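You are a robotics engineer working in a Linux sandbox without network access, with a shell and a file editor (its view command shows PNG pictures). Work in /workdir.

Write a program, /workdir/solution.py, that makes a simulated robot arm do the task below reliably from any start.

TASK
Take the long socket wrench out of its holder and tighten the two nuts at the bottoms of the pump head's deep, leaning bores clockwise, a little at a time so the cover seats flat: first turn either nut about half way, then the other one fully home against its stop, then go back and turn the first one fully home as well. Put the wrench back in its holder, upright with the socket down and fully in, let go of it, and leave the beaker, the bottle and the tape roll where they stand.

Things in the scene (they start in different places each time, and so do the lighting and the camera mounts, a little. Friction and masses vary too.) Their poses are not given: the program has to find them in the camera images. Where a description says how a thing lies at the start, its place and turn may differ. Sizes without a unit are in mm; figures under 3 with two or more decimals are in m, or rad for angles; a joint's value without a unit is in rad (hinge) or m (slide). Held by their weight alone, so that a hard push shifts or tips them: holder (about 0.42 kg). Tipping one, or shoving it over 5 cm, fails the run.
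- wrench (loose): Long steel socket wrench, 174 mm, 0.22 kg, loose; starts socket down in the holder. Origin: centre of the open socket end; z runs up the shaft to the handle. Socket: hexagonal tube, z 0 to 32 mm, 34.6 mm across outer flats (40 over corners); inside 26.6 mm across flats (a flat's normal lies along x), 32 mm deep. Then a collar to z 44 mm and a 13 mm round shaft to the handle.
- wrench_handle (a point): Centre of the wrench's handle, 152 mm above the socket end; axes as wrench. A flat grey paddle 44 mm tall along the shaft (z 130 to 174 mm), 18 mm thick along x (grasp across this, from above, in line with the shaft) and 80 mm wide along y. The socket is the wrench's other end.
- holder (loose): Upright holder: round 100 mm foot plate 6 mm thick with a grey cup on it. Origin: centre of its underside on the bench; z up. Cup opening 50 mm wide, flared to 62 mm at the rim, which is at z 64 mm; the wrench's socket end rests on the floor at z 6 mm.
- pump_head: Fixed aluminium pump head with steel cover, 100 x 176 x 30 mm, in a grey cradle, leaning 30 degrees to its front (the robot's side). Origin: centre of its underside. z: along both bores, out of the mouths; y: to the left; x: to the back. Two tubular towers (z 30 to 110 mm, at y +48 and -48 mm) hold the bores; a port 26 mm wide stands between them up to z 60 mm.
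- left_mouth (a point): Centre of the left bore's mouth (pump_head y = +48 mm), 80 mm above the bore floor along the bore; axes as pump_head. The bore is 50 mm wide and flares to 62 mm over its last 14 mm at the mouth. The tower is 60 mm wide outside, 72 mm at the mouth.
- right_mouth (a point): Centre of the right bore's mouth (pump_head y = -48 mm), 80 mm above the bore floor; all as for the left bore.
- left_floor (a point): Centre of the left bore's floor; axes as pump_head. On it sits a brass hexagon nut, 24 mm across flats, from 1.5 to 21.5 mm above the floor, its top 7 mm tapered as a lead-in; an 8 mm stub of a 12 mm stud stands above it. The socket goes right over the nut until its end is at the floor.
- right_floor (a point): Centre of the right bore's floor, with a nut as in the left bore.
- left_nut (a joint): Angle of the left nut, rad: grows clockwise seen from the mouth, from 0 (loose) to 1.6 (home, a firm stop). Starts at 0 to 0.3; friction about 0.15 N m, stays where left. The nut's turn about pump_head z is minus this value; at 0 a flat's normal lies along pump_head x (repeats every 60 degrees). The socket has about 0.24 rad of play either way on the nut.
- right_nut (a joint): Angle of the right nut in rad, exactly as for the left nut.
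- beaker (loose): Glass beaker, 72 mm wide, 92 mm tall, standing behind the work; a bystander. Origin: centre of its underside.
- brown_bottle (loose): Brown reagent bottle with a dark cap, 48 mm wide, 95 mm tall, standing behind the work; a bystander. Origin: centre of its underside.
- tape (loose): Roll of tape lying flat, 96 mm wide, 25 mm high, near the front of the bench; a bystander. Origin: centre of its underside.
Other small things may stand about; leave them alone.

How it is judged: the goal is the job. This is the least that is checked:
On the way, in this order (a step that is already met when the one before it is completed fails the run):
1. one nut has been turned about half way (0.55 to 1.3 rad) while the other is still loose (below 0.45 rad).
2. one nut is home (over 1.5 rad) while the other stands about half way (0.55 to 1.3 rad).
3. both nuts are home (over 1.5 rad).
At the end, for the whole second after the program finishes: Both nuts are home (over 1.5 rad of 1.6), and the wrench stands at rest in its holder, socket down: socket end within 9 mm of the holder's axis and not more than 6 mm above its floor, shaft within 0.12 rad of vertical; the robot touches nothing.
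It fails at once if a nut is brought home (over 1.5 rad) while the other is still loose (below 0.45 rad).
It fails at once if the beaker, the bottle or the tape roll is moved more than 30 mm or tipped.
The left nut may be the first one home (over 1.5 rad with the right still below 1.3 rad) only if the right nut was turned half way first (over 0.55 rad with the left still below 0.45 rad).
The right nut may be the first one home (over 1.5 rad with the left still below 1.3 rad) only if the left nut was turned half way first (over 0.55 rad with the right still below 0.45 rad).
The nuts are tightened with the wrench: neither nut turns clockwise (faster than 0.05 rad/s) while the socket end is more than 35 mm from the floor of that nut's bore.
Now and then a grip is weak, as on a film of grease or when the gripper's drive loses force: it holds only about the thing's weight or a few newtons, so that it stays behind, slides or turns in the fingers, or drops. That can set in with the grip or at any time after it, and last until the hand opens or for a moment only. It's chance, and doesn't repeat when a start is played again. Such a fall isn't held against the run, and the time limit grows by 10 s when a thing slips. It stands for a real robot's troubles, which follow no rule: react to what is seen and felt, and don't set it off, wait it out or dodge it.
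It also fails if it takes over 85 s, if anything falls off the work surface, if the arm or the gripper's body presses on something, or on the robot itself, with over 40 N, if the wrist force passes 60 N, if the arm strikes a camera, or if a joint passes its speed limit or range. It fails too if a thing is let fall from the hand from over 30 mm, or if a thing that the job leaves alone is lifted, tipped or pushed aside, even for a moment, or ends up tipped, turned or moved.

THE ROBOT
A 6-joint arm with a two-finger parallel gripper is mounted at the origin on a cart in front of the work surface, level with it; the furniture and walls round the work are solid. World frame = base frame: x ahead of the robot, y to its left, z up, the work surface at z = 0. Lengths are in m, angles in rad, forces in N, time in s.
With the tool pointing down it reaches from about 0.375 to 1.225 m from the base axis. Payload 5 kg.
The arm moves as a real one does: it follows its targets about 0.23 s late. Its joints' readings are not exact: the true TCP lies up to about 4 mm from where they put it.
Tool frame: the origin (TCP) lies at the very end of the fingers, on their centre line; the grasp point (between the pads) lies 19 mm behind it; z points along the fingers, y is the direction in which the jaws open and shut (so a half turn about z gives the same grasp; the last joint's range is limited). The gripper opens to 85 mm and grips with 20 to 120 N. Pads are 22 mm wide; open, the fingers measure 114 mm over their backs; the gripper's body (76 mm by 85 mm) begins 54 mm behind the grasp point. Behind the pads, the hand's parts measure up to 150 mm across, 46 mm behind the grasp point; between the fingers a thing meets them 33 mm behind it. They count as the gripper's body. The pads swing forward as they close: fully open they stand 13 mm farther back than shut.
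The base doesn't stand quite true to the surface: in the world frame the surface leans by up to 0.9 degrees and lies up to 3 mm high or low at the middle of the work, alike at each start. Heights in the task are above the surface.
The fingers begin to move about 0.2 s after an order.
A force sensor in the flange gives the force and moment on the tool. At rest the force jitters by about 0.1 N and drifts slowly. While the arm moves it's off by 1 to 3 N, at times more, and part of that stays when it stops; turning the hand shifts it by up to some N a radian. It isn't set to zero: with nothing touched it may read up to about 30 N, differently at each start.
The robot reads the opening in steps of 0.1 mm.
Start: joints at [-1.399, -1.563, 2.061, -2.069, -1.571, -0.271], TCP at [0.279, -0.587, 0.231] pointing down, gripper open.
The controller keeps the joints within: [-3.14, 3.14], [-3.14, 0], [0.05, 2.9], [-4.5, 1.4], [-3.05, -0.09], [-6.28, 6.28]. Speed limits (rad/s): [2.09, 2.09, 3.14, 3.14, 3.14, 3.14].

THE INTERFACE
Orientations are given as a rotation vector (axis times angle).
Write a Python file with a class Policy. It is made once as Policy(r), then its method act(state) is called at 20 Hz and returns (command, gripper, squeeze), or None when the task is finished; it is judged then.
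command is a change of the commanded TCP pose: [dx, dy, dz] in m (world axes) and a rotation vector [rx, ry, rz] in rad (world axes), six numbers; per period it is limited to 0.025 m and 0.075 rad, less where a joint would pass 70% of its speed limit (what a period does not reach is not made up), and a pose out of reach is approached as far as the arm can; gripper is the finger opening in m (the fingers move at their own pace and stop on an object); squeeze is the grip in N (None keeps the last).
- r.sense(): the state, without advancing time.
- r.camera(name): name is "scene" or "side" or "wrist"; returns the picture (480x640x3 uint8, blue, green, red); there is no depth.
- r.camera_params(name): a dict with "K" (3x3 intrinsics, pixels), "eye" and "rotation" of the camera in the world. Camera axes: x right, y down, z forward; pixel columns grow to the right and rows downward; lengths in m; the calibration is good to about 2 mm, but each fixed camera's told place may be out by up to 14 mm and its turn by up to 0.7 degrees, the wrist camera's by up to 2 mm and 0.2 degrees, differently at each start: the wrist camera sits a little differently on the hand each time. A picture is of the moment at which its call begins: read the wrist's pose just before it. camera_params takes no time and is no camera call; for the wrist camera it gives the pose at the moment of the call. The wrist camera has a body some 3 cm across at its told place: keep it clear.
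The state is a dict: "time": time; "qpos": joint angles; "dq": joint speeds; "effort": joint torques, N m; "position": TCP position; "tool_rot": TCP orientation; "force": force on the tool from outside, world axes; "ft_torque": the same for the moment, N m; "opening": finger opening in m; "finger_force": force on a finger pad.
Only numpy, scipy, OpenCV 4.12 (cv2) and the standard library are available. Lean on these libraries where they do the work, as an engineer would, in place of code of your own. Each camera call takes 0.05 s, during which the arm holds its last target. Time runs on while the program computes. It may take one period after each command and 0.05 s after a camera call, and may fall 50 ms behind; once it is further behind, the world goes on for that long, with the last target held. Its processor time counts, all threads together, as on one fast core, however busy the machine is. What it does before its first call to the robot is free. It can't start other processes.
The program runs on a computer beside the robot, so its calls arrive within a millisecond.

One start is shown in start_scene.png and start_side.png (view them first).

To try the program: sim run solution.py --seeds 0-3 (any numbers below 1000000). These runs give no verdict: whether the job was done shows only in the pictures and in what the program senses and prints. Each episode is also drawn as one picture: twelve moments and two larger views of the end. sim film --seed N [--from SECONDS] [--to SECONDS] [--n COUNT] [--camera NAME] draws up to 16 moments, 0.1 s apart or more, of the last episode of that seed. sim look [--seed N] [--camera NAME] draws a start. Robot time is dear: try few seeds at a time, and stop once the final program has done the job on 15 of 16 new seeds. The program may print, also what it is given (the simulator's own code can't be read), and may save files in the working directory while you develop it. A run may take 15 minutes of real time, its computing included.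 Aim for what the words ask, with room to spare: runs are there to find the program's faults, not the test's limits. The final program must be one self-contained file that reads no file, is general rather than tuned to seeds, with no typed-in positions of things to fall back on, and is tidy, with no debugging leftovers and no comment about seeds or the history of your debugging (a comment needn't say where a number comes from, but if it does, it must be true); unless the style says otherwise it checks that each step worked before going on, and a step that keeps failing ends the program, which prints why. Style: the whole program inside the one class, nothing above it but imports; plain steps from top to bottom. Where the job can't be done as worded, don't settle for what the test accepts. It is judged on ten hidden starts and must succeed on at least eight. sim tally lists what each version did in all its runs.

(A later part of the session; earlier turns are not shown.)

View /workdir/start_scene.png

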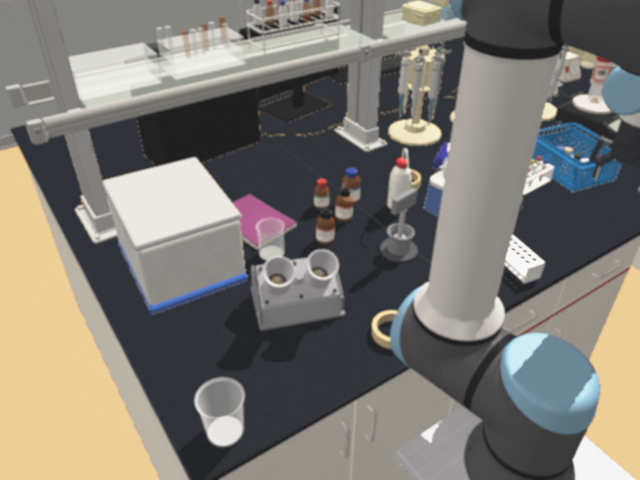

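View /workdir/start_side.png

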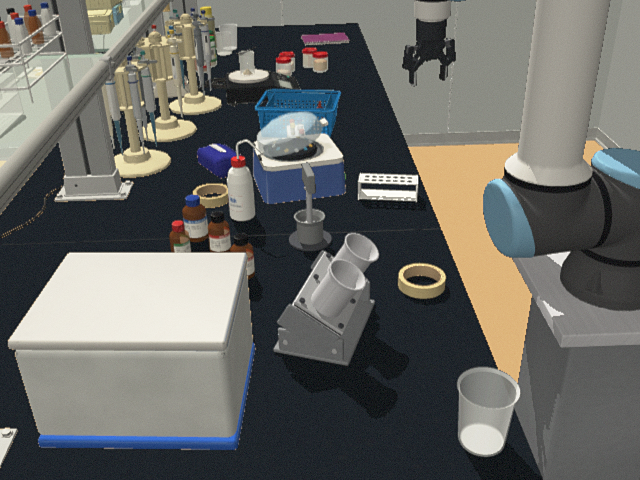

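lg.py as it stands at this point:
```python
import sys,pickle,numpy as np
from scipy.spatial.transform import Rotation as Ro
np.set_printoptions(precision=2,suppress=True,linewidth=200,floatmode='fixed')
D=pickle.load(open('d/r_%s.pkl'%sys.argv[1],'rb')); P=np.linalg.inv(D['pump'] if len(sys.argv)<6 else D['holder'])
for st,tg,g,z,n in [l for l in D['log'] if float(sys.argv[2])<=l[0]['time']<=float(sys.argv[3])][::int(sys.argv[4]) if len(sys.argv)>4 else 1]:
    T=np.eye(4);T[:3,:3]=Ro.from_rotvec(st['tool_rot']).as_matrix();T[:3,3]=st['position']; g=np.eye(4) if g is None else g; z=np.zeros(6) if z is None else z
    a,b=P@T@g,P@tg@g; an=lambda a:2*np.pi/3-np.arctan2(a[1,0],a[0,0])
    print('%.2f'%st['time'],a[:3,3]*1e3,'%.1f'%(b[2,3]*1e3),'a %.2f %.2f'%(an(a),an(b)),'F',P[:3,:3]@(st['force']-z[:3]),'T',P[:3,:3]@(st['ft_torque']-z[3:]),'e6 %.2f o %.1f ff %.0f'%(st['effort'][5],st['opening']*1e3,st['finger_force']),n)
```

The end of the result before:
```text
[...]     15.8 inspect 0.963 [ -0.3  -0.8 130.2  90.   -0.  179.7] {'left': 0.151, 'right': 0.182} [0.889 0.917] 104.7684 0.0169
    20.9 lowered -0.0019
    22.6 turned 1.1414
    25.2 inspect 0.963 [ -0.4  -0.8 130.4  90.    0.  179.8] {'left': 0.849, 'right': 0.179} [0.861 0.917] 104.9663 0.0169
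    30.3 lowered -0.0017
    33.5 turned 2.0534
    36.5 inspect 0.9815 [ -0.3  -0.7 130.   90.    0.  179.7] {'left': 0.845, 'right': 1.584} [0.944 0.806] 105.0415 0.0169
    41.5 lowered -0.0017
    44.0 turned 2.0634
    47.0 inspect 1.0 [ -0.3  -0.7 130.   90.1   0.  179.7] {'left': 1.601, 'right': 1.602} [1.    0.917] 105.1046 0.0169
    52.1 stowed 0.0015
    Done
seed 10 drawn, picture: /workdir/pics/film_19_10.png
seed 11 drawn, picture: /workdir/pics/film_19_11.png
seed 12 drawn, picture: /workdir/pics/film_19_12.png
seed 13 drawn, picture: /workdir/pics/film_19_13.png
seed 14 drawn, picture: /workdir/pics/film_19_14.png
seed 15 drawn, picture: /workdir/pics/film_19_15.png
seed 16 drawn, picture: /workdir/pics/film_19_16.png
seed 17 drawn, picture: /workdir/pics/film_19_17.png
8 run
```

```bash
cd /workdir; python3 lg.py 274993 32.3 34.8 | cut -c1-140; echo; python3 lg.py 258399 31.6 33.8| cut -c1-140; python3 lg.py 249644 32.4 34| cut -c1-140
```

```bash
cd /workdir; python3 - <<'E'
import pickle,numpy as np,glob
for t in '274993 276010 246981 261107 258399 282899 262843 249644'.split():
    D=pickle.load(open(f'd/r_{t}.pkl','rb')); L=D['log']; out=[];prev=None
    for st,tg,g,z,n in L:
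        if z is None: continue
        f=np.linalg.norm(st['force']-z[:3])
        if f>14: out.append((round(st['time'],1),n.split('/')[1] if '/' in n else n,round(f)))
    print(t,out)
E
python3 lg.py 246981 52.6 55 1 h | cut -c1-150
```

```text
32.34 [ -0.25 -48.33 -80.62] -80.5 a 1.56 1.77 F [ 0.14 -7.31  3.14] T [-1.75  0.21  0.84] e6 0.02 o 16.9 ff 98 tighten/turn
32.39 [ -0.27 -48.36 -80.63] -80.5 a 1.60 1.79 F [ 0.20 -6.82  4.09] T [-1.79  0.28  0.84] e6 -0.41 o 16.9 ff 98 tighten/turn
32.44 [ -0.28 -48.39 -80.63] -80.5 a 1.64 1.81 F [ 0.10 -7.29  4.33] T [-1.80  0.33  0.83] e6 -0.75 o 16.9 ff 98 tighten/turn
32.49 [ -0.30 -48.42 -80.63] -80.5 a 1.68 1.82 F [-0.03 -6.31  4.64] T [-1.81  0.40  0.84] e6 -0.92 o 16.9 ff 98 tighten/turn
32.54 [ -0.31 -48.45 -80.64] -80.5 a 1.71 1.84 F [-0.18 -7.52  4.62] T [-1.80  0.43  0.83] e6 -0.96 o 16.9 ff 98 tighten/turn
32.59 [ -0.33 -48.49 -80.64] -80.5 a 1.74 1.85 F [ 0.30 -7.33  4.36] T [-1.78  0.46  0.84] e6 -0.92 o 16.9 ff 98 tighten/turn
32.64 [ -0.34 -48.53 -80.64] -80.5 a 1.77 1.86 F [-0.31 -6.61  4.73] T [-1.74  0.48  0.83] e6 -0.76 o 16.9 ff 98 tighten/turn
32.69 [ -0.36 -48.56 -80.64] -80.5 a 1.79 1.87 F [-0.09 -6.26  4.47] T [-1.70  0.47  0.82] e6 -0.53 o 16.9 ff 98 tighten/turn
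32.74 [ -0.37 -48.60 -80.64] -80.5 a 1.81 1.89 F [-0.33 -6.63  4.23] T [-1.64  0.47  0.81] e6 -0.34 o 16.9 ff 98 tighten/turn
32.79 [ -0.37 -48.64 -80.64] -80.5 a 1.82 1.90 F [ 0.10 -6.34  4.33] T [-1.60  0.45  0.81] e6 -0.19 o 16.9 ff 98 tighten/turn
32.84 [ -0.38 -48.67 -80.63] -80.5 a 1.84 1.91 F [-0.05 -6.37  3.48] T [-1.54  0.43  0.81] e6 -0.08 o 16.9 ff 98 tighten/turn
32.89 [ -0.40 -48.71 -80.64] -80.5 a 1.85 1.92 F [ 0.50 -6.31  4.12] T [-1.49  0.41  0.81] e6 0.00 o 16.9 ff 98 tighten/turn
32.94 [ -0.41 -48.74 -80.63] -80.5 a 1.87 1.94 F [ 0.62 -6.83  4.05] T [-1.44  0.41  0.81] e6 0.05 o 16.9 ff 98 tighten/turn
32.99 [ -0.42 -48.77 -80.63] -80.5 a 1.88 1.95 F [-0.07 -6.81  4.00] T [-1.40  0.42  0.81] e6 0.10 o 16.9 ff 98 tighten/turn
33.04 [ -0.43 -48.80 -80.64] -80.5 a 1.89 1.96 F [-0.41 -6.04  3.84] T [-1.38  0.42  0.81] e6 0.11 o 16.9 ff 98 tighten/turn
33.09 [ -0.44 -48.82 -80.63] -80.5 a 1.91 1.97 F [-0.37 -6.07  3.96] T [-1.33  0.43  0.81] e6 0.13 o 16.9 ff 98 tighten/turn
33.14 [ -0.45 -48.84 -80.63] -80.5 a 1.92 1.99 F [-0.72 -6.04  4.62] T [-1.32  0.43  0.80] e6 0.14 o 16.9 ff 98 tighten/turn
33.19 [ -0.48 -48.86 -80.65] -80.5 a 1.93 2.00 F [-0.31 -6.44  2.49] T [-1.29  0.36  0.88] e6 0.25 o 16.9 ff 98 tighten/turn
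33.24 [ -0.52 -48.89 -80.66] -80.5 a 1.94 2.01 F [-0.20 -5.92  2.23] T [-1.27  0.28  0.92] e6 0.29 o 16.9 ff 98 tighten/turn
33.29 [ -0.56 -48.91 -80.68] -80.5 a 1.96 2.02 F [ 0.01 -5.65  1.70] T [-1.26  0.27  0.92] e6 0.30 o 16.9 ff 98 tighten/turn
33.34 [ -0.58 -48.92 -80.69] -80.5 a 1.97 2.04 F [-0.17 -5.55  1.91] T [-1.27  0.27  0.98] e6 0.34 o 16.9 ff 98 tighten/turn
33.39 [ -0.59 -48.94 -80.69] -80.5 a 1.98 2.05 F [-0.08 -5.73  1.54] T [-1.27  0.27  0.95] e6 0.36 o 16.9 ff 98 tighten/turn
33.44 [ -0.61 -48.95 -80.70] -80.5 a 1.99 2.06 F [ 0.17 -5.94  1.15] T [-1.29  0.28  1.02] e6 0.36 o 16.9 ff 98 tighten/turn
33.49 [ -0.63 -48.95 -80.70] -80.5 a 2.01 2.07 F [ 0.49 -5.83  1.20] T [-1.30  0.30  1.00] e6 0.31 o 16.9 ff 98 tighten/turn
33.54 [ -0.65 -48.95 -80.71] -80.5 a 2.02 2.09 F [ 0.01 -6.41  1.32] T [-1.25  0.31  1.04] e6 0.37 o 16.9 ff 98 tighten/turn
33.59 [ -0.66 -48.96 -80.71] -80.5 a 2.03 2.10 F [ 0.19 -6.15  0.85] T [-1.20  0.36  0.60] e6 -0.08 o 16.9 ff 98 tighten/turn
33.64 [ -0.68 -48.96 -80.72] -80.5 a 2.04 2.11 F [ 0.36 -6.26  1.00] T [-1.25  0.36  0.96] e6 0.32 o 16.9 ff 98 tighten/turn
33.69 [ -0.69 -48.97 -80.72] -80.5 a 2.06 2.12 F [ 0.34 -5.74  1.05] T [-1.19  0.41  0.65] e6 0.08 o 16.9 ff 98 tighten/turn
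33.74 [ -0.71 -48.96 -80.72] -80.5 a 2.07 2.14 F [-0.17 -6.16  1.94] T [-1.23  0.44  0.94] e6 0.29 o 16.9 ff 98 tighten/turn
33.79 [ -0.72 -48.98 -80.73] -80.5 a 2.08 2.15 F [-0.27 -7.26  0.49] T [-1.38  0.38  0.74] e6 0.06 o 16.9 ff 98 tighten/turn
33.84 [ -0.73 -49.01 -80.74] -80.5 a 2.09 2.16 F [ 0.25 -6.59  0.34] T [-1.18  0.39  0.93] e6 0.28 o 16.9 ff 98 tighten/turn
33.89 [ -0.73 -48.99 -80.74] -80.5 a 2.11 2.17 F [-0.18 -5.87  0.07] T [-1.11  0.42  0.62] e6 -0.01 o 16.9 ff 98 tighten/turn
33.94 [ -0.73 -49.00 -80.74] -80.5 a 2.12 2.19 F [-0.45 -6.13  1.73] T [-1.19  0.57  0.62] e6 -0.01 o 16.9 ff 98 tighten/turn
33.99 [ -0.73 -49.00 -80.73] -80.5 a 2.13 2.18 F [-0.31 -5.95  1.66] T [-1.18  0.54  0.61] e6 -0.00 o 16.9 ff 98 tighten/turn/carry/move
34.04 [ -0.75 -49.01 -80.74] -80.5 a 2.14 2.15 F [-0.32 -6.48  0.80] T [-1.15  0.52  0.55] e6 -0.24 o 16.9 ff 98 tighten/turn/carry/move
34.09 [ -0.83 -49.00 -80.78] -80.5 a 2.15 2.10 F [ 0.36 -5.58 -1.81] T [-0.98  0.23  0.74] e6 -1.20 o 16.9 ff 98 tighten/turn/carry/move
34.14 [ -0.84 -49.00 -80.79] -80.5 a 2.16 2.05 F [ 0.50 -5.54 -1.36] T [-1.00  0.24  0.77] e6 -2.05 o 16.9 ff 98 tighten/turn/carry/move
34.19 [ -0.84 -49.00 -80.79] -80.5 a 2.16 1.99 F [ 0.28 -5.32 -0.90] T [-0.97  0.26  0.51] e6 -2.80 o 16.9 ff 98 tighten/turn/carry/move
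34.24 [ -0.83 -49.01 -80.79] -80.5 a 2.14 1.92 F [ 0.11 -5.37 -1.09] T [-0.93  0.21  0.41] e6 -3.01 o 16.9 ff 98 tighten/turn/carry/move
34.29 [ -0.81 -49.02 -80.79] -80.5 a 2.12 1.86 F [ 0.61 -5.54 -1.43] T [-0.88  0.09  0.40] e6 -2.79 o 16.9 ff 98 tighten/turn/carry/move
34.34 [ -0.81 -49.01 -80.79] -80.5 a 2.08 1.80 F [ 0.78 -4.87 -2.60] T [-0.84 -0.02  0.41] e6 -2.36 o 16.9 ff 97 tighten/turn/carry/move
34.39 [ -0.80 -49.00 -80.79] -80.5 a 2.04 1.74 F [ 0.73 -5.13 -2.97] T [-0.80 -0.13  0.41] e6 -1.77 o 16.9 ff 98 tighten/turn/carry/move
34.44 [ -0.78 -49.00 -80.78] -80.5 a 1.98 1.70 F [ 2.21 -3.93 -3.89] T [-0.73 -0.24  0.40] e6 -1.09 o 16.9 ff 98 tighten/turn/carry/move
34.49 [ -0.76 -48.99 -80.78] -80.5 a 1.93 1.67 F [ 2.54 -4.09 -4.09] T [-0.66 -0.34  0.41] e6 -0.32 o 16.9 ff 98 tighten/turn/carry/move
34.54 [ -0.75 -48.98 -80.77] -80.5 a 1.88 1.66 F [ 2.52 -3.92 -4.54] T [-0.59 -0.45  0.43] e6 0.50 o 16.9 ff 98 tighten/turn/carry/move
34.59 [ -0.74 -48.97 -80.77] -79.5 a 1.82 1.66 F [ 1.95 -3.91 -4.70] T [-0.52 -0.55  0.42] e6 1.35 o 16.9 ff 98 tighten/carry/move
34.64 [ -0.71 -48.95 -80.76] -76.7 a 1.78 1.66 F [ 2.99 -2.88 -5.31] T [-0.45 -0.63  0.44] e6 2.12 o 16.9 ff 98 tighten/carry/move
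34.69 [ -0.77 -48.95 -80.73] -72.3 a 1.74 1.66 F [  3.13  -3.27 -10.46] T [-0.36 -0.88  0.46] e6 2.30 o 16.9 ff 98 tighten/carry/move
34.74 [ -1.02 -48.98 -80.46] -66.5 a 1.72 1.66 F [  5.76  -2.98 -21.71] T [-0.24 -1.69  0.48] e6 1.87 o 16.9 ff 98 tighten/carry/move
34.79 [ -1.24 -48.99 -79.58] -59.6 a 1.70 1.66 F [  6.06  -2.82 -20.47] T [-0.14 -2.09  0.61] e6 1.50 o 16.8 ff 99 tighten/carry/move

31.64 [ -0.15 -47.94 -80.79] -80.7 a 1.53 1.75 F [ 0.43 -0.69 -0.75] T [-0.42 -0.33  0.11] e6 0.12 o 16.9 ff 98 tighten/turn
31.69 [ -0.16 -47.95 -80.79] -80.7 a 1.58 1.78 F [ 1.53 -0.65 -0.81] T [-0.44 -0.30  0.11] e6 -0.19 o 16.9 ff 98 tighten/turn
31.74 [ -0.16 -47.94 -80.79] -80.7 a 1.62 1.80 F [ 1.28 -0.47 -0.69] T [-0.45 -0.27  0.09] e6 -0.58 o 16.9 ff 98 tighten/turn
31.79 [ -0.17 -47.95 -80.79] -80.7 a 1.66 1.82 F [-0.01 -1.08 -1.52] T [-0.47 -0.24  0.08] e6 -0.84 o 16.9 ff 98 tighten/turn
31.84 [ -0.18 -47.95 -80.79] -80.7 a 1.70 1.83 F [ 1.00 -0.10 -1.52] T [-0.47 -0.20  0.07] e6 -0.95 o 16.9 ff 98 tighten/turn
31.89 [ -0.19 -47.95 -80.79] -80.7 a 1.73 1.84 F [ 1.21 -1.05 -0.57] T [-0.48 -0.17  0.06] e6 -0.94 o 16.9 ff 98 tighten/turn
31.94 [ -0.20 -47.95 -80.80] -80.7 a 1.75 1.85 F [ 0.75 -1.25 -1.15] T [-0.48 -0.16  0.05] e6 -0.86 o 16.9 ff 98 tighten/turn
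31.99 [ -0.21 -47.95 -80.80] -80.7 a 1.78 1.87 F [ 0.54 -0.87 -1.15] T [-0.48 -0.14  0.04] e6 -0.66 o 16.9 ff 98 tighten/turn
32.04 [ -0.20 -47.95 -80.79] -80.7 a 1.80 1.88 F [ 0.20 -1.06 -1.09] T [-0.48 -0.12  0.04] e6 -0.44 o 16.9 ff 98 tighten/turn
32.09 [ -0.21 -47.95 -80.79] -80.7 a 1.81 1.89 F [ 0.63 -1.24 -0.39] T [-0.49 -0.11  0.03] e6 -0.26 o 16.9 ff 98 tighten/turn
32.14 [ -0.21 -47.95 -80.79] -80.7 a 1.83 1.90 F [ 0.16 -1.57 -0.76] T [-0.49 -0.11  0.03] e6 -0.13 o 16.9 ff 98 tighten/turn
32.19 [ -0.22 -47.95 -80.80] -80.7 a 1.84 1.92 F [ 0.54 -1.74 -0.43] T [-0.49 -0.09  0.03] e6 -0.03 o 16.9 ff 98 tighten/turn
32.24 [ -0.22 -47.94 -80.80] -80.7 a 1.86 1.93 F [ 0.35 -1.85 -1.00] T [-0.49 -0.08  0.02] e6 0.03 o 16.9 ff 98 tighten/turn
32.29 [ -0.22 -47.95 -80.80] -80.7 a 1.87 1.94 F [ 1.21 -0.98 -0.64] T [-0.48 -0.08  0.02] e6 0.07 o 16.9 ff 98 tighten/turn
32.34 [ -0.22 -47.95 -80.79] -80.7 a 1.89 1.95 F [ 0.73 -1.00 -0.57] T [-0.48 -0.07  0.02] e6 0.10 o 16.9 ff 98 tighten/turn
32.39 [ -0.22 -47.95 -80.80] -80.7 a 1.90 1.97 F [ 0.85 -0.38 -0.26] T [-0.48 -0.06  0.02] e6 0.12 o 16.9 ff 98 tighten/turn
32.44 [ -0.23 -47.95 -80.80] -80.7 a 1.91 1.98 F [ 0.46 -0.37 -0.61] T [-0.48 -0.06  0.01] e6 0.13 o 16.9 ff 98 tighten/turn
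32.49 [ -0.22 -47.96 -80.79] -80.7 a 1.92 1.99 F [ 0.47 -1.11  0.02] T [-0.51 -0.06  0.09] e6 0.23 o 16.9 ff 98 tighten/turn
32.54 [ -0.22 -47.97 -80.79] -80.7 a 1.94 2.00 F [ 0.16 -1.04 -0.16] T [-0.50 -0.04  0.13] e6 0.26 o 16.9 ff 98 tighten/turn
32.59 [ -0.21 -47.98 -80.78] -80.7 a 1.95 2.02 F [ 0.63 -0.99 -0.21] T [-0.49 -0.02  0.14] e6 0.30 o 16.9 ff 98 tighten/turn
32.64 [ -0.21 -47.98 -80.78] -80.7 a 1.96 2.03 F [-0.04 -1.36  0.02] T [-0.48 -0.01  0.19] e6 0.32 o 16.9 ff 98 tighten/turn
32.69 [ -0.21 -47.98 -80.78] -80.7 a 1.97 2.04 F [ 0.55 -1.08 -0.08] T [-0.47  0.01  0.26] e6 0.38 o 16.9 ff 98 tighten/turn
32.74 [ -0.21 -47.99 -80.77] -80.7 a 1.99 2.05 F [ 0.23 -0.41 -0.35] T [-0.47  0.01  0.25] e6 0.34 o 16.9 ff 98 tighten/turn
32.79 [ -0.20 -47.99 -80.77] -80.7 a 2.00 2.07 F [-0.01 -1.38 -0.23] T [-0.47  0.01  0.19] e6 0.33 o 16.9 ff 98 tighten/turn
32.84 [ -0.20 -47.99 -80.77] -80.7 a 2.01 2.08 F [ 0.09 -1.30 -0.67] T [-0.46  0.04  0.28] e6 0.38 o 16.9 ff 98 tighten/turn
32.89 [ -0.21 -47.99 -80.77] -80.7 a 2.02 2.06 F [ 0.61 -1.02 -0.30] T [-0.46  0.04  0.32] e6 0.43 o 16.9 ff 98 tighten/turn/carry/move
32.94 [ -0.22 -47.99 -80.77] -80.7 a 2.04 2.03 F [ 0.74 -1.50 -0.69] T [-0.47  0.05  0.25] e6 0.18 o 16.9 ff 98 tighten/turn/carry/move
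32.99 [ -0.21 -47.99 -80.77] -80.7 a 2.05 1.97 F [ 0.70 -1.49 -0.55] T [-0.46  0.07  0.34] e6 -1.08 o 16.9 ff 98 tighten/turn/carry/move
33.04 [ -0.22 -47.98 -80.77] -80.7 a 2.05 1.90 F [ 0.69 -1.22  0.44] T [-0.49  0.00 -0.28] e6 -2.80 o 16.9 ff 98 tighten/turn/carry/move
33.09 [ -0.23 -47.97 -80.78] -80.7 a 2.04 1.83 F [ 0.53 -1.23  0.06] T [-0.47 -0.02 -0.34] e6 -3.51 o 16.9 ff 98 tighten/turn/carry/move
33.14 [ -0.21 -47.95 -80.78] -80.7 a 2.02 1.77 F [ 0.57 -1.89 -0.14] T [-0.46 -0.09 -0.35] e6 -3.40 o 16.9 ff 98 tighten/turn/carry/move
33.19 [ -0.20 -47.92 -80.80] -80.7 a 1.99 1.71 F [ 1.43 -1.60 -0.72] T [-0.45 -0.16 -0.36] e6 -2.86 o 16.9 ff 98 tighten/turn/carry/move
33.24 [ -0.22 -47.94 -80.79] -80.7 a 1.95 1.67 F [ 1.05 -1.59 -0.18] T [-0.44 -0.21 -0.37] e6 -1.94 o 16.9 ff 98 tighten/turn/carry/move
33.29 [ -0.22 -47.94 -80.80] -80.7 a 1.90 1.66 F [ 0.69 -1.65 -0.25] T [-0.44 -0.20 -0.36] e6 -0.77 o 16.9 ff 98 tighten/turn/carry/move
33.34 [ -0.20 -47.95 -80.79] -79.7 a 1.84 1.66 F [ 0.39 -2.13  0.28] T [-0.42 -0.26 -0.35] e6 0.57 o 16.9 ff 98 tighten/carry/move
33.39 [ -0.19 -47.95 -80.79] -76.9 a 1.80 1.66 F [ 0.21 -0.81 -0.55] T [-0.42 -0.30 -0.33] e6 1.90 o 16.9 ff 98 tighten/carry/move
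33.44 [ -0.21 -47.92 -80.74] -72.5 a 1.76 1.66 F [ 1.01 -0.80 -3.86] T [-0.52 -0.42 -0.31] e6 2.35 o 16.9 ff 98 tighten/carry/move
33.49 [ -0.38 -47.68 -80.55] -66.7 a 1.73 1.66 F [  2.07  -2.18 -12.69] T [-1.04 -0.69 -0.14] e6 1.91 o 16.9 ff 98 tighten/carry/move
33.54 [ -0.66 -47.19 -79.90] -59.8 a 1.70 1.66 F [  2.92  -3.67 -20.03] T [-1.71 -1.29  0.02] e6 1.55 o 16.8 ff 98 tighten/carry/move
33.59 [ -0.76 -47.03 -78.13] -52.1 a 1.69 1.66 F [  3.01  -4.55 -20.46] T [-1.94 -1.40  0.02] e6 1.01 o 16.8 ff 98 tighten/carry/move
33.64 [ -0.71 -47.14 -75.11] -43.8 a 1.68 1.66 F [  3.80  -3.92 -15.72] T [-1.67 -1.23 -0.01] e6 0.60 o 16.8 ff 99 tighten/carry/move
33.69 [ -0.58 -47.39 -70.87] -35.1 a 1.67 1.66 F [ 2.93 -2.42 -6.90] T [-1.16 -0.94 -0.05] e6 0.28 o 16.8 ff 100 tighten/carry/move
33.74 [ -0.41 -47.76 -65.50] -26.3 a 1.67 1.66 F [ 0.73  0.19 -0.80] T [ 0.08 -0.11 -0.12] e6 0.06 o 16.9 ff 101 tighten/carry/move
33.79 [ -0.38 -47.94 -59.31] -17.6 a 1.67 1.66 F [ 0.72 -1.07 -0.42] T [-0.04 -0.16 -0.12] e6 -0.02 o 16.9 ff 101 tighten/carry/move
32.44 [ -0.29 -47.98 -81.08] -81.0 a 1.62 1.80 F [-2.48 -2.49  1.63] T [0.28 0.71 0.40] e6 -0.57 o 16.9 ff 105 tighten/turn
32.49 [ -0.31 -47.98 -81.08] -81.0 a 1.66 1.82 F [-3.53 -2.74  2.74] T [0.30 0.75 0.42] e6 -0.84 o 16.9 ff 105 tighten/turn
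32.54 [ -0.31 -47.98 -81.08] -81.0 a 1.69 1.83 F [-4.00 -2.85  1.39] T [0.35 0.79 0.41] e6 -0.95 o 16.9 ff 105 tighten/turn
32.59 [ -0.32 -47.97 -81.09] -81.0 a 1.73 1.84 F [-3.70 -3.59  2.22] T [0.38 0.81 0.42] e6 -0.95 o 16.9 ff 105 tighten/turn
32.64 [ -0.33 -47.97 -81.09] -81.0 a 1.75 1.85 F [-4.15 -2.09  2.64] T [0.40 0.82 0.43] e6 -0.86 o 16.9 ff 105 tighten/turn
32.69 [ -0.33 -47.97 -81.09] -81.0 a 1.78 1.87 F [-4.27 -3.19  1.54] T [0.43 0.86 0.43] e6 -0.66 o 16.9 ff 105 tighten/turn
32.74 [ -0.33 -47.97 -81.09] -81.0 a 1.80 1.88 F [-4.57 -3.52  2.66] T [0.45 0.87 0.44] e6 -0.43 o 16.9 ff 105 tighten/turn
32.79 [ -0.33 -47.97 -81.09] -81.0 a 1.81 1.89 F [-3.55 -3.14  2.57] T [0.46 0.89 0.45] e6 -0.26 o 16.9 ff 105 tighten/turn
32.84 [ -0.34 -47.96 -81.09] -81.0 a 1.83 1.90 F [-4.10 -3.25  2.29] T [0.48 0.91 0.45] e6 -0.14 o 16.9 ff 105 tighten/turn
32.89 [ -0.34 -47.96 -81.09] -81.0 a 1.84 1.92 F [-4.71 -2.63  2.50] T [0.51 0.91 0.46] e6 -0.03 o 16.9 ff 105 tighten/turn
32.94 [ -0.34 -47.96 -81.09] -81.0 a 1.86 1.93 F [-4.88 -3.18  2.53] T [0.53 0.92 0.45] e6 0.03 o 16.9 ff 105 tighten/turn
32.99 [ -0.35 -47.96 -81.09] -81.0 a 1.87 1.94 F [-4.84 -3.44  2.68] T [0.53 0.92 0.46] e6 0.07 o 16.9 ff 105 tighten/turn
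33.04 [ -0.35 -47.96 -81.09] -81.0 a 1.89 1.95 F [-5.08 -3.10  2.53] T [0.54 0.93 0.47] e6 0.09 o 16.9 ff 105 tighten/turn
33.09 [ -0.35 -47.96 -81.09] -81.0 a 1.90 1.97 F [-4.48 -2.93  2.44] T [0.55 0.94 0.47] e6 0.13 o 16.9 ff 105 tighten/turn
33.14 [ -0.35 -47.96 -81.09] -81.0 a 1.91 1.98 F [-4.79 -2.58  1.98] T [0.57 0.96 0.48] e6 0.13 o 16.9 ff 105 tighten/turn
33.19 [ -0.36 -47.95 -81.10] -81.0 a 1.92 1.99 F [-4.36 -2.87  1.17] T [0.56 0.90 0.56] e6 0.22 o 16.9 ff 105 tighten/turn
33.24 [ -0.36 -47.93 -81.11] -81.0 a 1.94 2.00 F [-4.23 -2.96  0.84] T [0.53 0.88 0.57] e6 0.27 o 16.9 ff 105 tighten/turn
33.29 [ -0.36 -47.92 -81.12] -81.0 a 1.95 2.02 F [-4.23 -2.91  0.99] T [0.51 0.85 0.64] e6 0.30 o 16.9 ff 105 tighten/turn
33.34 [ -0.37 -47.91 -81.13] -81.0 a 1.96 2.03 F [-4.76 -3.51  0.92] T [0.53 0.83 0.61] e6 0.31 o 16.9 ff 105 tighten/turn
33.39 [ -0.37 -47.90 -81.13] -81.0 a 1.97 2.04 F [-4.39 -3.46  0.63] T [0.51 0.84 0.66] e6 0.36 o 16.9 ff 105 tighten/turn
33.44 [ -0.37 -47.90 -81.14] -81.0 a 1.99 2.05 F [-4.38 -3.73  0.89] T [0.52 0.84 0.67] e6 0.38 o 16.9 ff 105 tighten/turn
33.49 [ -0.37 -47.89 -81.14] -81.0 a 2.00 2.04 F [-4.60 -3.04  1.11] T [0.52 0.84 0.77] e6 0.40 o 16.9 ff 105 tighten/turn/carry/move
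33.54 [ -0.37 -47.89 -81.14] -81.0 a 2.01 2.00 F [-5.04 -3.15  0.68] T [0.54 0.85 0.77] e6 0.15 o 16.9 ff 105 tighten/turn/carry/move
33.59 [ -0.38 -47.88 -81.15] -81.0 a 2.02 1.95 F [-5.06 -2.93  1.08] T [0.54 0.85 0.78] e6 -1.12 o 16.9 ff 105 tighten/turn/carry/move
33.64 [ -0.38 -47.88 -81.15] -81.0 a 2.03 1.89 F [-5.12 -2.86  1.09] T [0.56 0.81 0.50] e6 -2.47 o 16.9 ff 105 tighten/turn/carry/move
33.69 [ -0.38 -47.86 -81.15] -81.0 a 2.02 1.82 F [-4.54 -2.57  0.86] T [0.57 0.79 0.31] e6 -3.19 o 16.9 ff 105 tighten/turn/carry/move
33.74 [ -0.38 -47.82 -81.17] -81.0 a 2.00 1.76 F [-4.31 -2.14  0.14] T [0.57 0.74 0.33] e6 -3.03 o 16.9 ff 105 tighten/turn/carry/move
33.79 [ -0.38 -47.80 -81.19] -81.0 a 1.97 1.71 F [-4.54 -2.34 -0.60] T [0.54 0.65 0.37] e6 -2.50 o 16.9 ff 105 tighten/turn/carry/move
33.84 [ -0.39 -47.81 -81.19] -81.0 a 1.93 1.67 F [-3.50 -2.25 -1.90] T [0.47 0.63 0.34] e6 -1.61 o 16.9 ff 105 tighten/turn/carry/move
33.89 [ -0.40 -47.83 -81.18] -81.0 a 1.88 1.66 F [-2.13 -2.24 -1.08] T [0.45 0.64 0.30] e6 -0.53 o 16.9 ff 105 tighten/turn/carry/move
33.94 [ -0.38 -47.84 -81.17] -80.0 a 1.83 1.66 F [-2.34 -3.07 -0.62] T [0.48 0.45 0.28] e6 0.74 o 16.9 ff 105 tighten/carry/move
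33.99 [ -0.31 -47.85 -81.15] -77.2 a 1.79 1.66 F [-1.92 -2.92  0.26] T [0.49 0.29 0.26] e6 1.97 o 16.9 ff 105 tighten/carry/move
```

```text
274993 [(21.0, 'turn', 18), (30.3, 'lower', 15), (30.3, 'turn', 20), (34.7, 'carry', 23), (34.8, 'carry', 22), (34.8, 'carry', 23), (34.9, 'carry', 21), (42.0, 'turn', 18), (45.6, 'carry', 25), (45.7, 'carry', 22), (45.7, 'carry', 24), (45.8, 'carry', 21)]
276010 [(21.7, 'turn', 17), (30.9, 'lower', 16), (30.9, 'turn', 20), (30.9, 'turn', 17), (35.5, 'carry', 25), (35.5, 'carry', 26), (35.5, 'carry', 29), (35.6, 'carry', 25), (35.6, 'carry', 14), (42.6, 'turn', 17)]
246981 [(18.5, 'lower', 63), (20.1, 'lower', 15), (21.5, 'turn', 19), (21.5, 'turn', 16), (22.8, 'turn', 14), (22.8, 'turn', 14), (22.9, 'turn', 15), (22.9, 'turn', 15), (23.0, 'turn', 15), (23.0, 'turn', 15), (23.1, 'turn', 16), (23.1, 'turn', 15), (23.2, 'turn', 14), (28.0, 'lower', 61), (32.2, 'turn', 14), (32.3, 'turn', 14), (32.3, 'turn', 15), (32.4, 'turn', 14), (32.5, 'turn', 16), (32.5, 'turn', 15), (32.6, 'turn', 14), (32.6, 'turn', 15), (32.7, 'turn', 15), (32.7, 'turn', 16), (32.8, 'turn', 17), (32.8, 'turn', 17), (32.9, 'turn', 17), (32.9, 'turn', 18), (33.0, 'turn', 18), (33.0, 'turn', 18), (33.1, 'turn', 20), (33.1, 'turn', 18), (33.2, 'turn', 18), (33.2, 'turn', 19), (33.3, 'turn', 19), (33.3, 'turn', 18), (33.4, 'turn', 20), (33.4, 'turn', 20), (33.5, 'turn', 19), (33.5, 'turn', 19), (33.6, 'turn', 18), (33.6, 'turn', 18), (33.7, 'turn', 17), (33.7, 'turn', 16), (33.8, 'turn', 15), (33.8, 'turn', 15), (39.6, 'lower', 17), (40.8, 'lower', 26), (41.4, 'lower', 14), (42.8, 'turn', 17), (42.9, 'turn', 15), (43.8, 'turn', 14), (43.9, 'turn', 15), (44.0, 'turn', 16), (44.0, 'turn', 16), (44.1, 'turn', 16), (44.1, 'turn', 17), (44.2, 'turn', 16), (44.2, 'turn', 17), (44.3, 'turn', 18), (44.3, 'turn', 17), (44.4, 'turn', 16), (44.4, 'turn', 16), (44.5, 'turn', 15), (44.5, 'turn', 14), (46.3, 'turn', 15), (46.3, 'carry', 20), (46.4, 'carry', 22), (46.4, 'carry',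 23), (46.5, 'carry', 26), (46.5, 'carry', 26), (46.6, 'carry', 26), (46.6, 'carry', 20), (54.1, 'lower', 17), (54.2, 'wait', 21), (54.2, 'wait', 19)]
261107 [(20.9, 'turn', 17), (30.1, 'turn', 18), (34.5, 'carry', 23), (34.6, 'carry', 23), (34.6, 'carry', 25), (34.7, 'carry', 22), (41.8, 'turn', 15), (45.5, 'carry', 23), (45.5, 'carry', 25), (45.6, 'carry', 23), (45.6, 'carry', 20), (53.5, 'wait', 14)]
258399 [(33.5, 'carry', 21), (33.6, 'carry', 21), (33.6, 'carry', 17), (41.0, 'turn', 15), (44.1, 'carry', 23), (44.2, 'carry', 20)]
282899 [(22.8, 'turn', 17), (22.8, 'turn', 15), (36.7, 'carry', 22), (36.7, 'carry', 28), (36.8, 'carry', 25), (36.8, 'carry', 21), (44.2, 'turn', 15), (47.9, 'carry', 21), (47.9, 'carry', 22), (48.0, 'carry', 22), (48.0, 'carry', 19), (56.2, 'wait', 16)]
262843 [(21.5, 'lower', 15), (21.5, 'turn', 21), (31.0, 'lower', 16), (31.1, 'turn', 19), (35.4, 'carry', 25), (35.5, 'carry', 28), (35.5, 'carry', 26), (35.6, 'carry', 20), (42.7, 'turn', 18), (46.4, 'carry', 19), (46.5, 'carry', 23), (46.5, 'carry', 21), (46.6, 'carry', 19)]
249644 [(52.1, 'wait', 17)]
52.63 [-0.08  0.01 79.69] 65.0 a 5.17 5.17 F [-0.22  0.41  1.34] T [-0.01 -0.01  0.01] e6 -0.00 o 16.9 ff 103 stow/lower
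52.68 [-0.03  0.01 77.89] 61.0 a 5.17 5.17 F [-0.25 -0.11  0.99] T [-0.00 -0.00 -0.00] e6 -0.01 o 16.9 ff 103 stow/lower
52.73 [-0.03  0.01 75.40] 57.0 a 5.17 5.17 F [ 0.42 -0.31  0.88] T [-0.00  0.00 -0.00] e6 0.00 o 16.9 ff 103 stow/lower
52.78 [-0.06  0.01 72.39] 53.0 a 5.17 5.17 F [0.11 0.47 1.21] T [-0.02  0.01  0.01] e6 -0.00 o 16.9 ff 103 stow/lower
52.83 [-0.08  0.01 69.05] 49.0 a 5.17 5.17 F [0.78 0.75 1.26] T [-0.00 -0.00 -0.00] e6 -0.00 o 16.9 ff 103 stow/lower
52.88 [-0.10  0.01 65.46] 45.0 a 5.17 5.17 F [ 0.96 -0.78  0.85] T [-0.00 -0.02 -0.01] e6 -0.00 o 16.9 ff 103 stow/lower
52.93 [-0.11  0.00 61.74] 41.0 a 5.17 5.17 F [ 0.23 -0.53 -0.05] T [-0.01 -0.00  0.00] e6 0.00 o 16.9 ff 103 stow/lower
52.98 [-0.12 -0.00 57.92] 37.0 a 5.17 5.17 F [-0.05  0.85  0.43] T [0.01 0.00 0.00] e6 0.00 o 16.9 ff 103 stow/lower
53.03 [-0.03  0.15 54.12] 33.0 a 5.17 5.17 F [0.07 1.62 1.39] T [ 0.44 -0.06  0.00] e6 0.00 o 16.9 ff 103 stow/lower
53.08 [ 0.37  0.17 50.55] 33.8 a 5.17 5.17 F [1.23 1.54 7.78] T [ 0.10  0.51 -0.03] e6 -0.07 o 16.9 ff 103 stow/lower
53.13 [ 0.38  0.16 46.63] 29.8 a 5.17 5.17 F [0.53 1.43 0.02] T [ 0.54 -0.03  0.02] e6 0.00 o 16.9 ff 103 stow/lower
53.18 [-0.07  0.10 42.58] 26.4 a 5.17 5.17 F [-0.51  0.62 -0.78] T [0.36 0.02 0.01] e6 0.00 o 16.9 ff 103 stow/lower
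53.23 [-0.24  0.09 39.36] 23.6 a 5.17 5.17 F [-0.14  0.91 -0.26] T [ 0.41  0.01 -0.00] e6 0.00 o 16.9 ff 103 stow/lower
53.28 [-0.19  0.10 36.42] 21.2 a 5.17 5.17 F [0.36 1.10 0.10] T [0.41 0.00 0.00] e6 0.01 o 16.9 ff 103 stow/lower
53.33 [-0.17  0.11 33.45] 19.2 a 5.17 5.17 F [-0.59  1.17  1.19] T [ 0.43 -0.01  0.00] e6 0.01 o 16.9 ff 103 stow/lower
53.38 [-0.18  0.11 30.50] 17.5 a 5.17 5.17 F [-0.49  1.92 -0.45] T [ 0.44 -0.01  0.00] e6 -0.00 o 16.9 ff 103 stow/lower
53.43 [-0.19  0.12 27.67] 16.1 a 5.17 5.17 F [-0.27  1.20 -0.46] T [0.45 0.00 0.01] e6 0.00 o 16.9 ff 103 stow/lower
53.48 [-0.22  0.12 25.06] 14.8 a 5.17 5.17 F [-0.16  1.59  0.40] T [0.47 0.00 0.00] e6 -0.01 o 16.9 ff 103 stow/lower
53.53 [-0.24  0.12 22.70] 13.8 a 5.17 5.17 F [-0.51  1.53  0.58] T [ 0.48 -0.02  0.00] e6 0.00 o 16.9 ff 103 stow/lower
53.58 [-0.25  0.13 20.62] 12.9 a 5.17 5.17 F [-0.10  1.48  0.16] T [ 0.47 -0.01  0.02] e6 0.00 o 16.9 ff 103 stow/lower
53.63 [-0.26  0.13 18.78] 12.0 a 5.17 5.17 F [-0.09  1.30  0.52] T [ 0.50 -0.00  0.01] e6 0.01 o 16.9 ff 103 stow/lower
53.68 [-0.27  0.14 17.19] 11.1 a 5.17 5.17 F [-0.49  1.30  0.62] T [ 0.51 -0.01  0.01] e6 -0.00 o 16.9 ff 103 stow/lower
53.73 [-0.27  0.14 15.80] 10.2 a 5.17 5.17 F [0.49 2.10 0.13] T [0.50 0.01 0.02] e6 0.00 o 16.9 ff 103 stow/lower
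53.78 [-0.26  0.15 14.57] 9.4 a 5.17 5.17 F [-0.02  1.88  0.69] T [ 0.52 -0.01  0.01] e6 -0.00 o 16.9 ff 103 stow/lower
53.83 [-0.24  0.16 13.46] 8.8 a 5.17 5.17 F [0.48 0.80 0.89] T [0.52 0.01 0.00] e6 0.01 o 16.9 ff 103 stow/lower
53.88 [-0.24  0.16 12.43] 8.2 a 5.17 5.17 F [0.45 1.34 0.61] T [0.51 0.00 0.01] e6 -0.00 o 16.9 ff 103 stow/lower
53.93 [-0.24  0.17 11.47] 7.7 a 5.17 5.17 F [0.21 1.58 0.27] T [0.51 0.00 0.01] e6 0.00 o 16.9 ff 103 stow/lower
53.98 [-0.24  0.18 10.60] 7.3 a 5.17 5.17 F [0.29 1.18 0.49] T [ 0.51  0.00 -0.00] e6 0.00 o 16.9 ff 103 stow/lower
54.03 [-0.24  0.19  9.81] 7.0 a 5.17 5.17 F [0.42 1.44 0.42] T [ 0.50 -0.00  0.02] e6 0.01 o 16.9 ff 103 stow/lower
54.08 [-0.21  0.20  9.15] 7.0 a 5.17 5.17 F [-0.80  1.11  7.80] T [0.38 0.36 0.01] e6 0.01 o 16.9 ff 104 stow/lower
54.13 [0.26 0.21 8.96] 9.7 a 5.17 5.17 F [-3.81  1.07 16.54] T [0.26 1.58 0.00] e6 0.02 o 16.9 ff 105 stow/lower
54.18 [  0.31   2.05 139.96] 140.8 a 3.60 3.60 F [-4.66  1.01 20.89] T [ 0.21  1.91 -0.01] e6 0.03 o 16.9 ff 105 stow/wait
54.23 [  0.50   2.08 140.00] 140.8 a 3.60 3.60 F [-3.97  0.96 18.78] T [ 0.23  1.68 -0.00] e6 0.03 o 16.9 ff 105 stow/wait
54.28 [  0.43   2.09 140.13] 140.8 a 3.60 3.60 F [-2.30  1.22 12.21] T [0.28 1.07 0.01] e6 0.02 o 16.9 ff 104 stow/wait
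54.33 [  0.27   2.09 140.23] 140.8 a 3.60 3.60 F [-1.18  0.80  7.41] T [0.33 0.48 0.01] e6 0.01 o 16.9 ff 104 stow/wait
54.38 [  0.15   2.09 140.32] 140.8 a 3.60 3.60 F [-0.30  1.15  3.91] T [0.38 0.07 0.01] e6 0.01 o 16.9 ff 103 stow/wait
54.43 [ -0.01   2.05 140.33] 140.8 a 3.60 3.60 F [-0.10  0.31  2.75] T [-0.05  0.01 -0.00] e6 0.01 o 22.8 ff 0 stow/wait
54.48 [ -0.02   2.02 140.44] 140.8 a 3.60 3.60 F [-0.14  0.49  2.71] T [-0.05 -0.00  0.01] e6 0.01 o 30.1 ff 0 stow/wait
54.53 [ -0.02   2.02 140.53] 140.8 a 3.60 3.60 F [-0.17  0.39  2.89] T [-0.04  0.00  0.00] e6 0.00 o 37.6 ff 0 stow/wait
54.58 [ -0.01   2.02 140.61] 140.8 a 3.60 3.60 F [0.15 0.09 2.77] T [-0.05  0.01  0.00] e6 -0.01 o 45.1 ff 0 stow/wait
54.63 [ -0.00   2.02 140.66] 140.8 a 3.60 3.60 F [0.07 0.10 2.38] T [-0.04  0.01  0.00] e6 0.00 o 52.6 ff 0 stow/wait
54.68 [ -0.00   2.02 140.69] 140.8 a 3.60 3.60 F [0.03 0.30 2.72] T [-0.04  0.01  0.00] e6 0.01 o 59.2 ff 0 stow/wait
54.73 [  0.00   2.02 140.72] 140.8 a 3.60 3.60 F [-0.09 -0.09  2.47] T [-0.04 -0.00 -0.00] e6 -0.00 o 60.0 ff 0 stow/wait
54.78 [  0.00   2.02 140.73] 140.8 a 3.60 3.60 F [0.02 0.09 2.46] T [-0.04 -0.00  0.01] e6 0.00 o 60.0 ff 0 stow/wait
54.83 [  0.00   2.02 140.74] 140.8 a 3.60 3.60 F [-0.02  0.36  2.61] T [-0.04  0.00  0.00] e6 0.00 o 60.0 ff 0 stow/wait
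54.88 [  0.00   2.02 140.74] 142.4 a 3.60 3.60 F [0.00 0.21 2.41] T [-0.04  0.00 -0.00] e6 0.00 o 60.0 ff 0 stow/move
54.93 [  0.00   2.02 140.75] 147.1 a 3.60 3.60 F [0.13 0.08 2.57] T [-0.04  0.01  0.00] e6 -0.01 o 60.0 ff 0 stow/move
54.98 [ -0.02   2.02 140.83] 154.3 a 3.60 3.60 F [0.19 0.05 2.19] T [-0.04  0.01  0.00] e6 0.00 o 60.0 ff 0 stow/move
```

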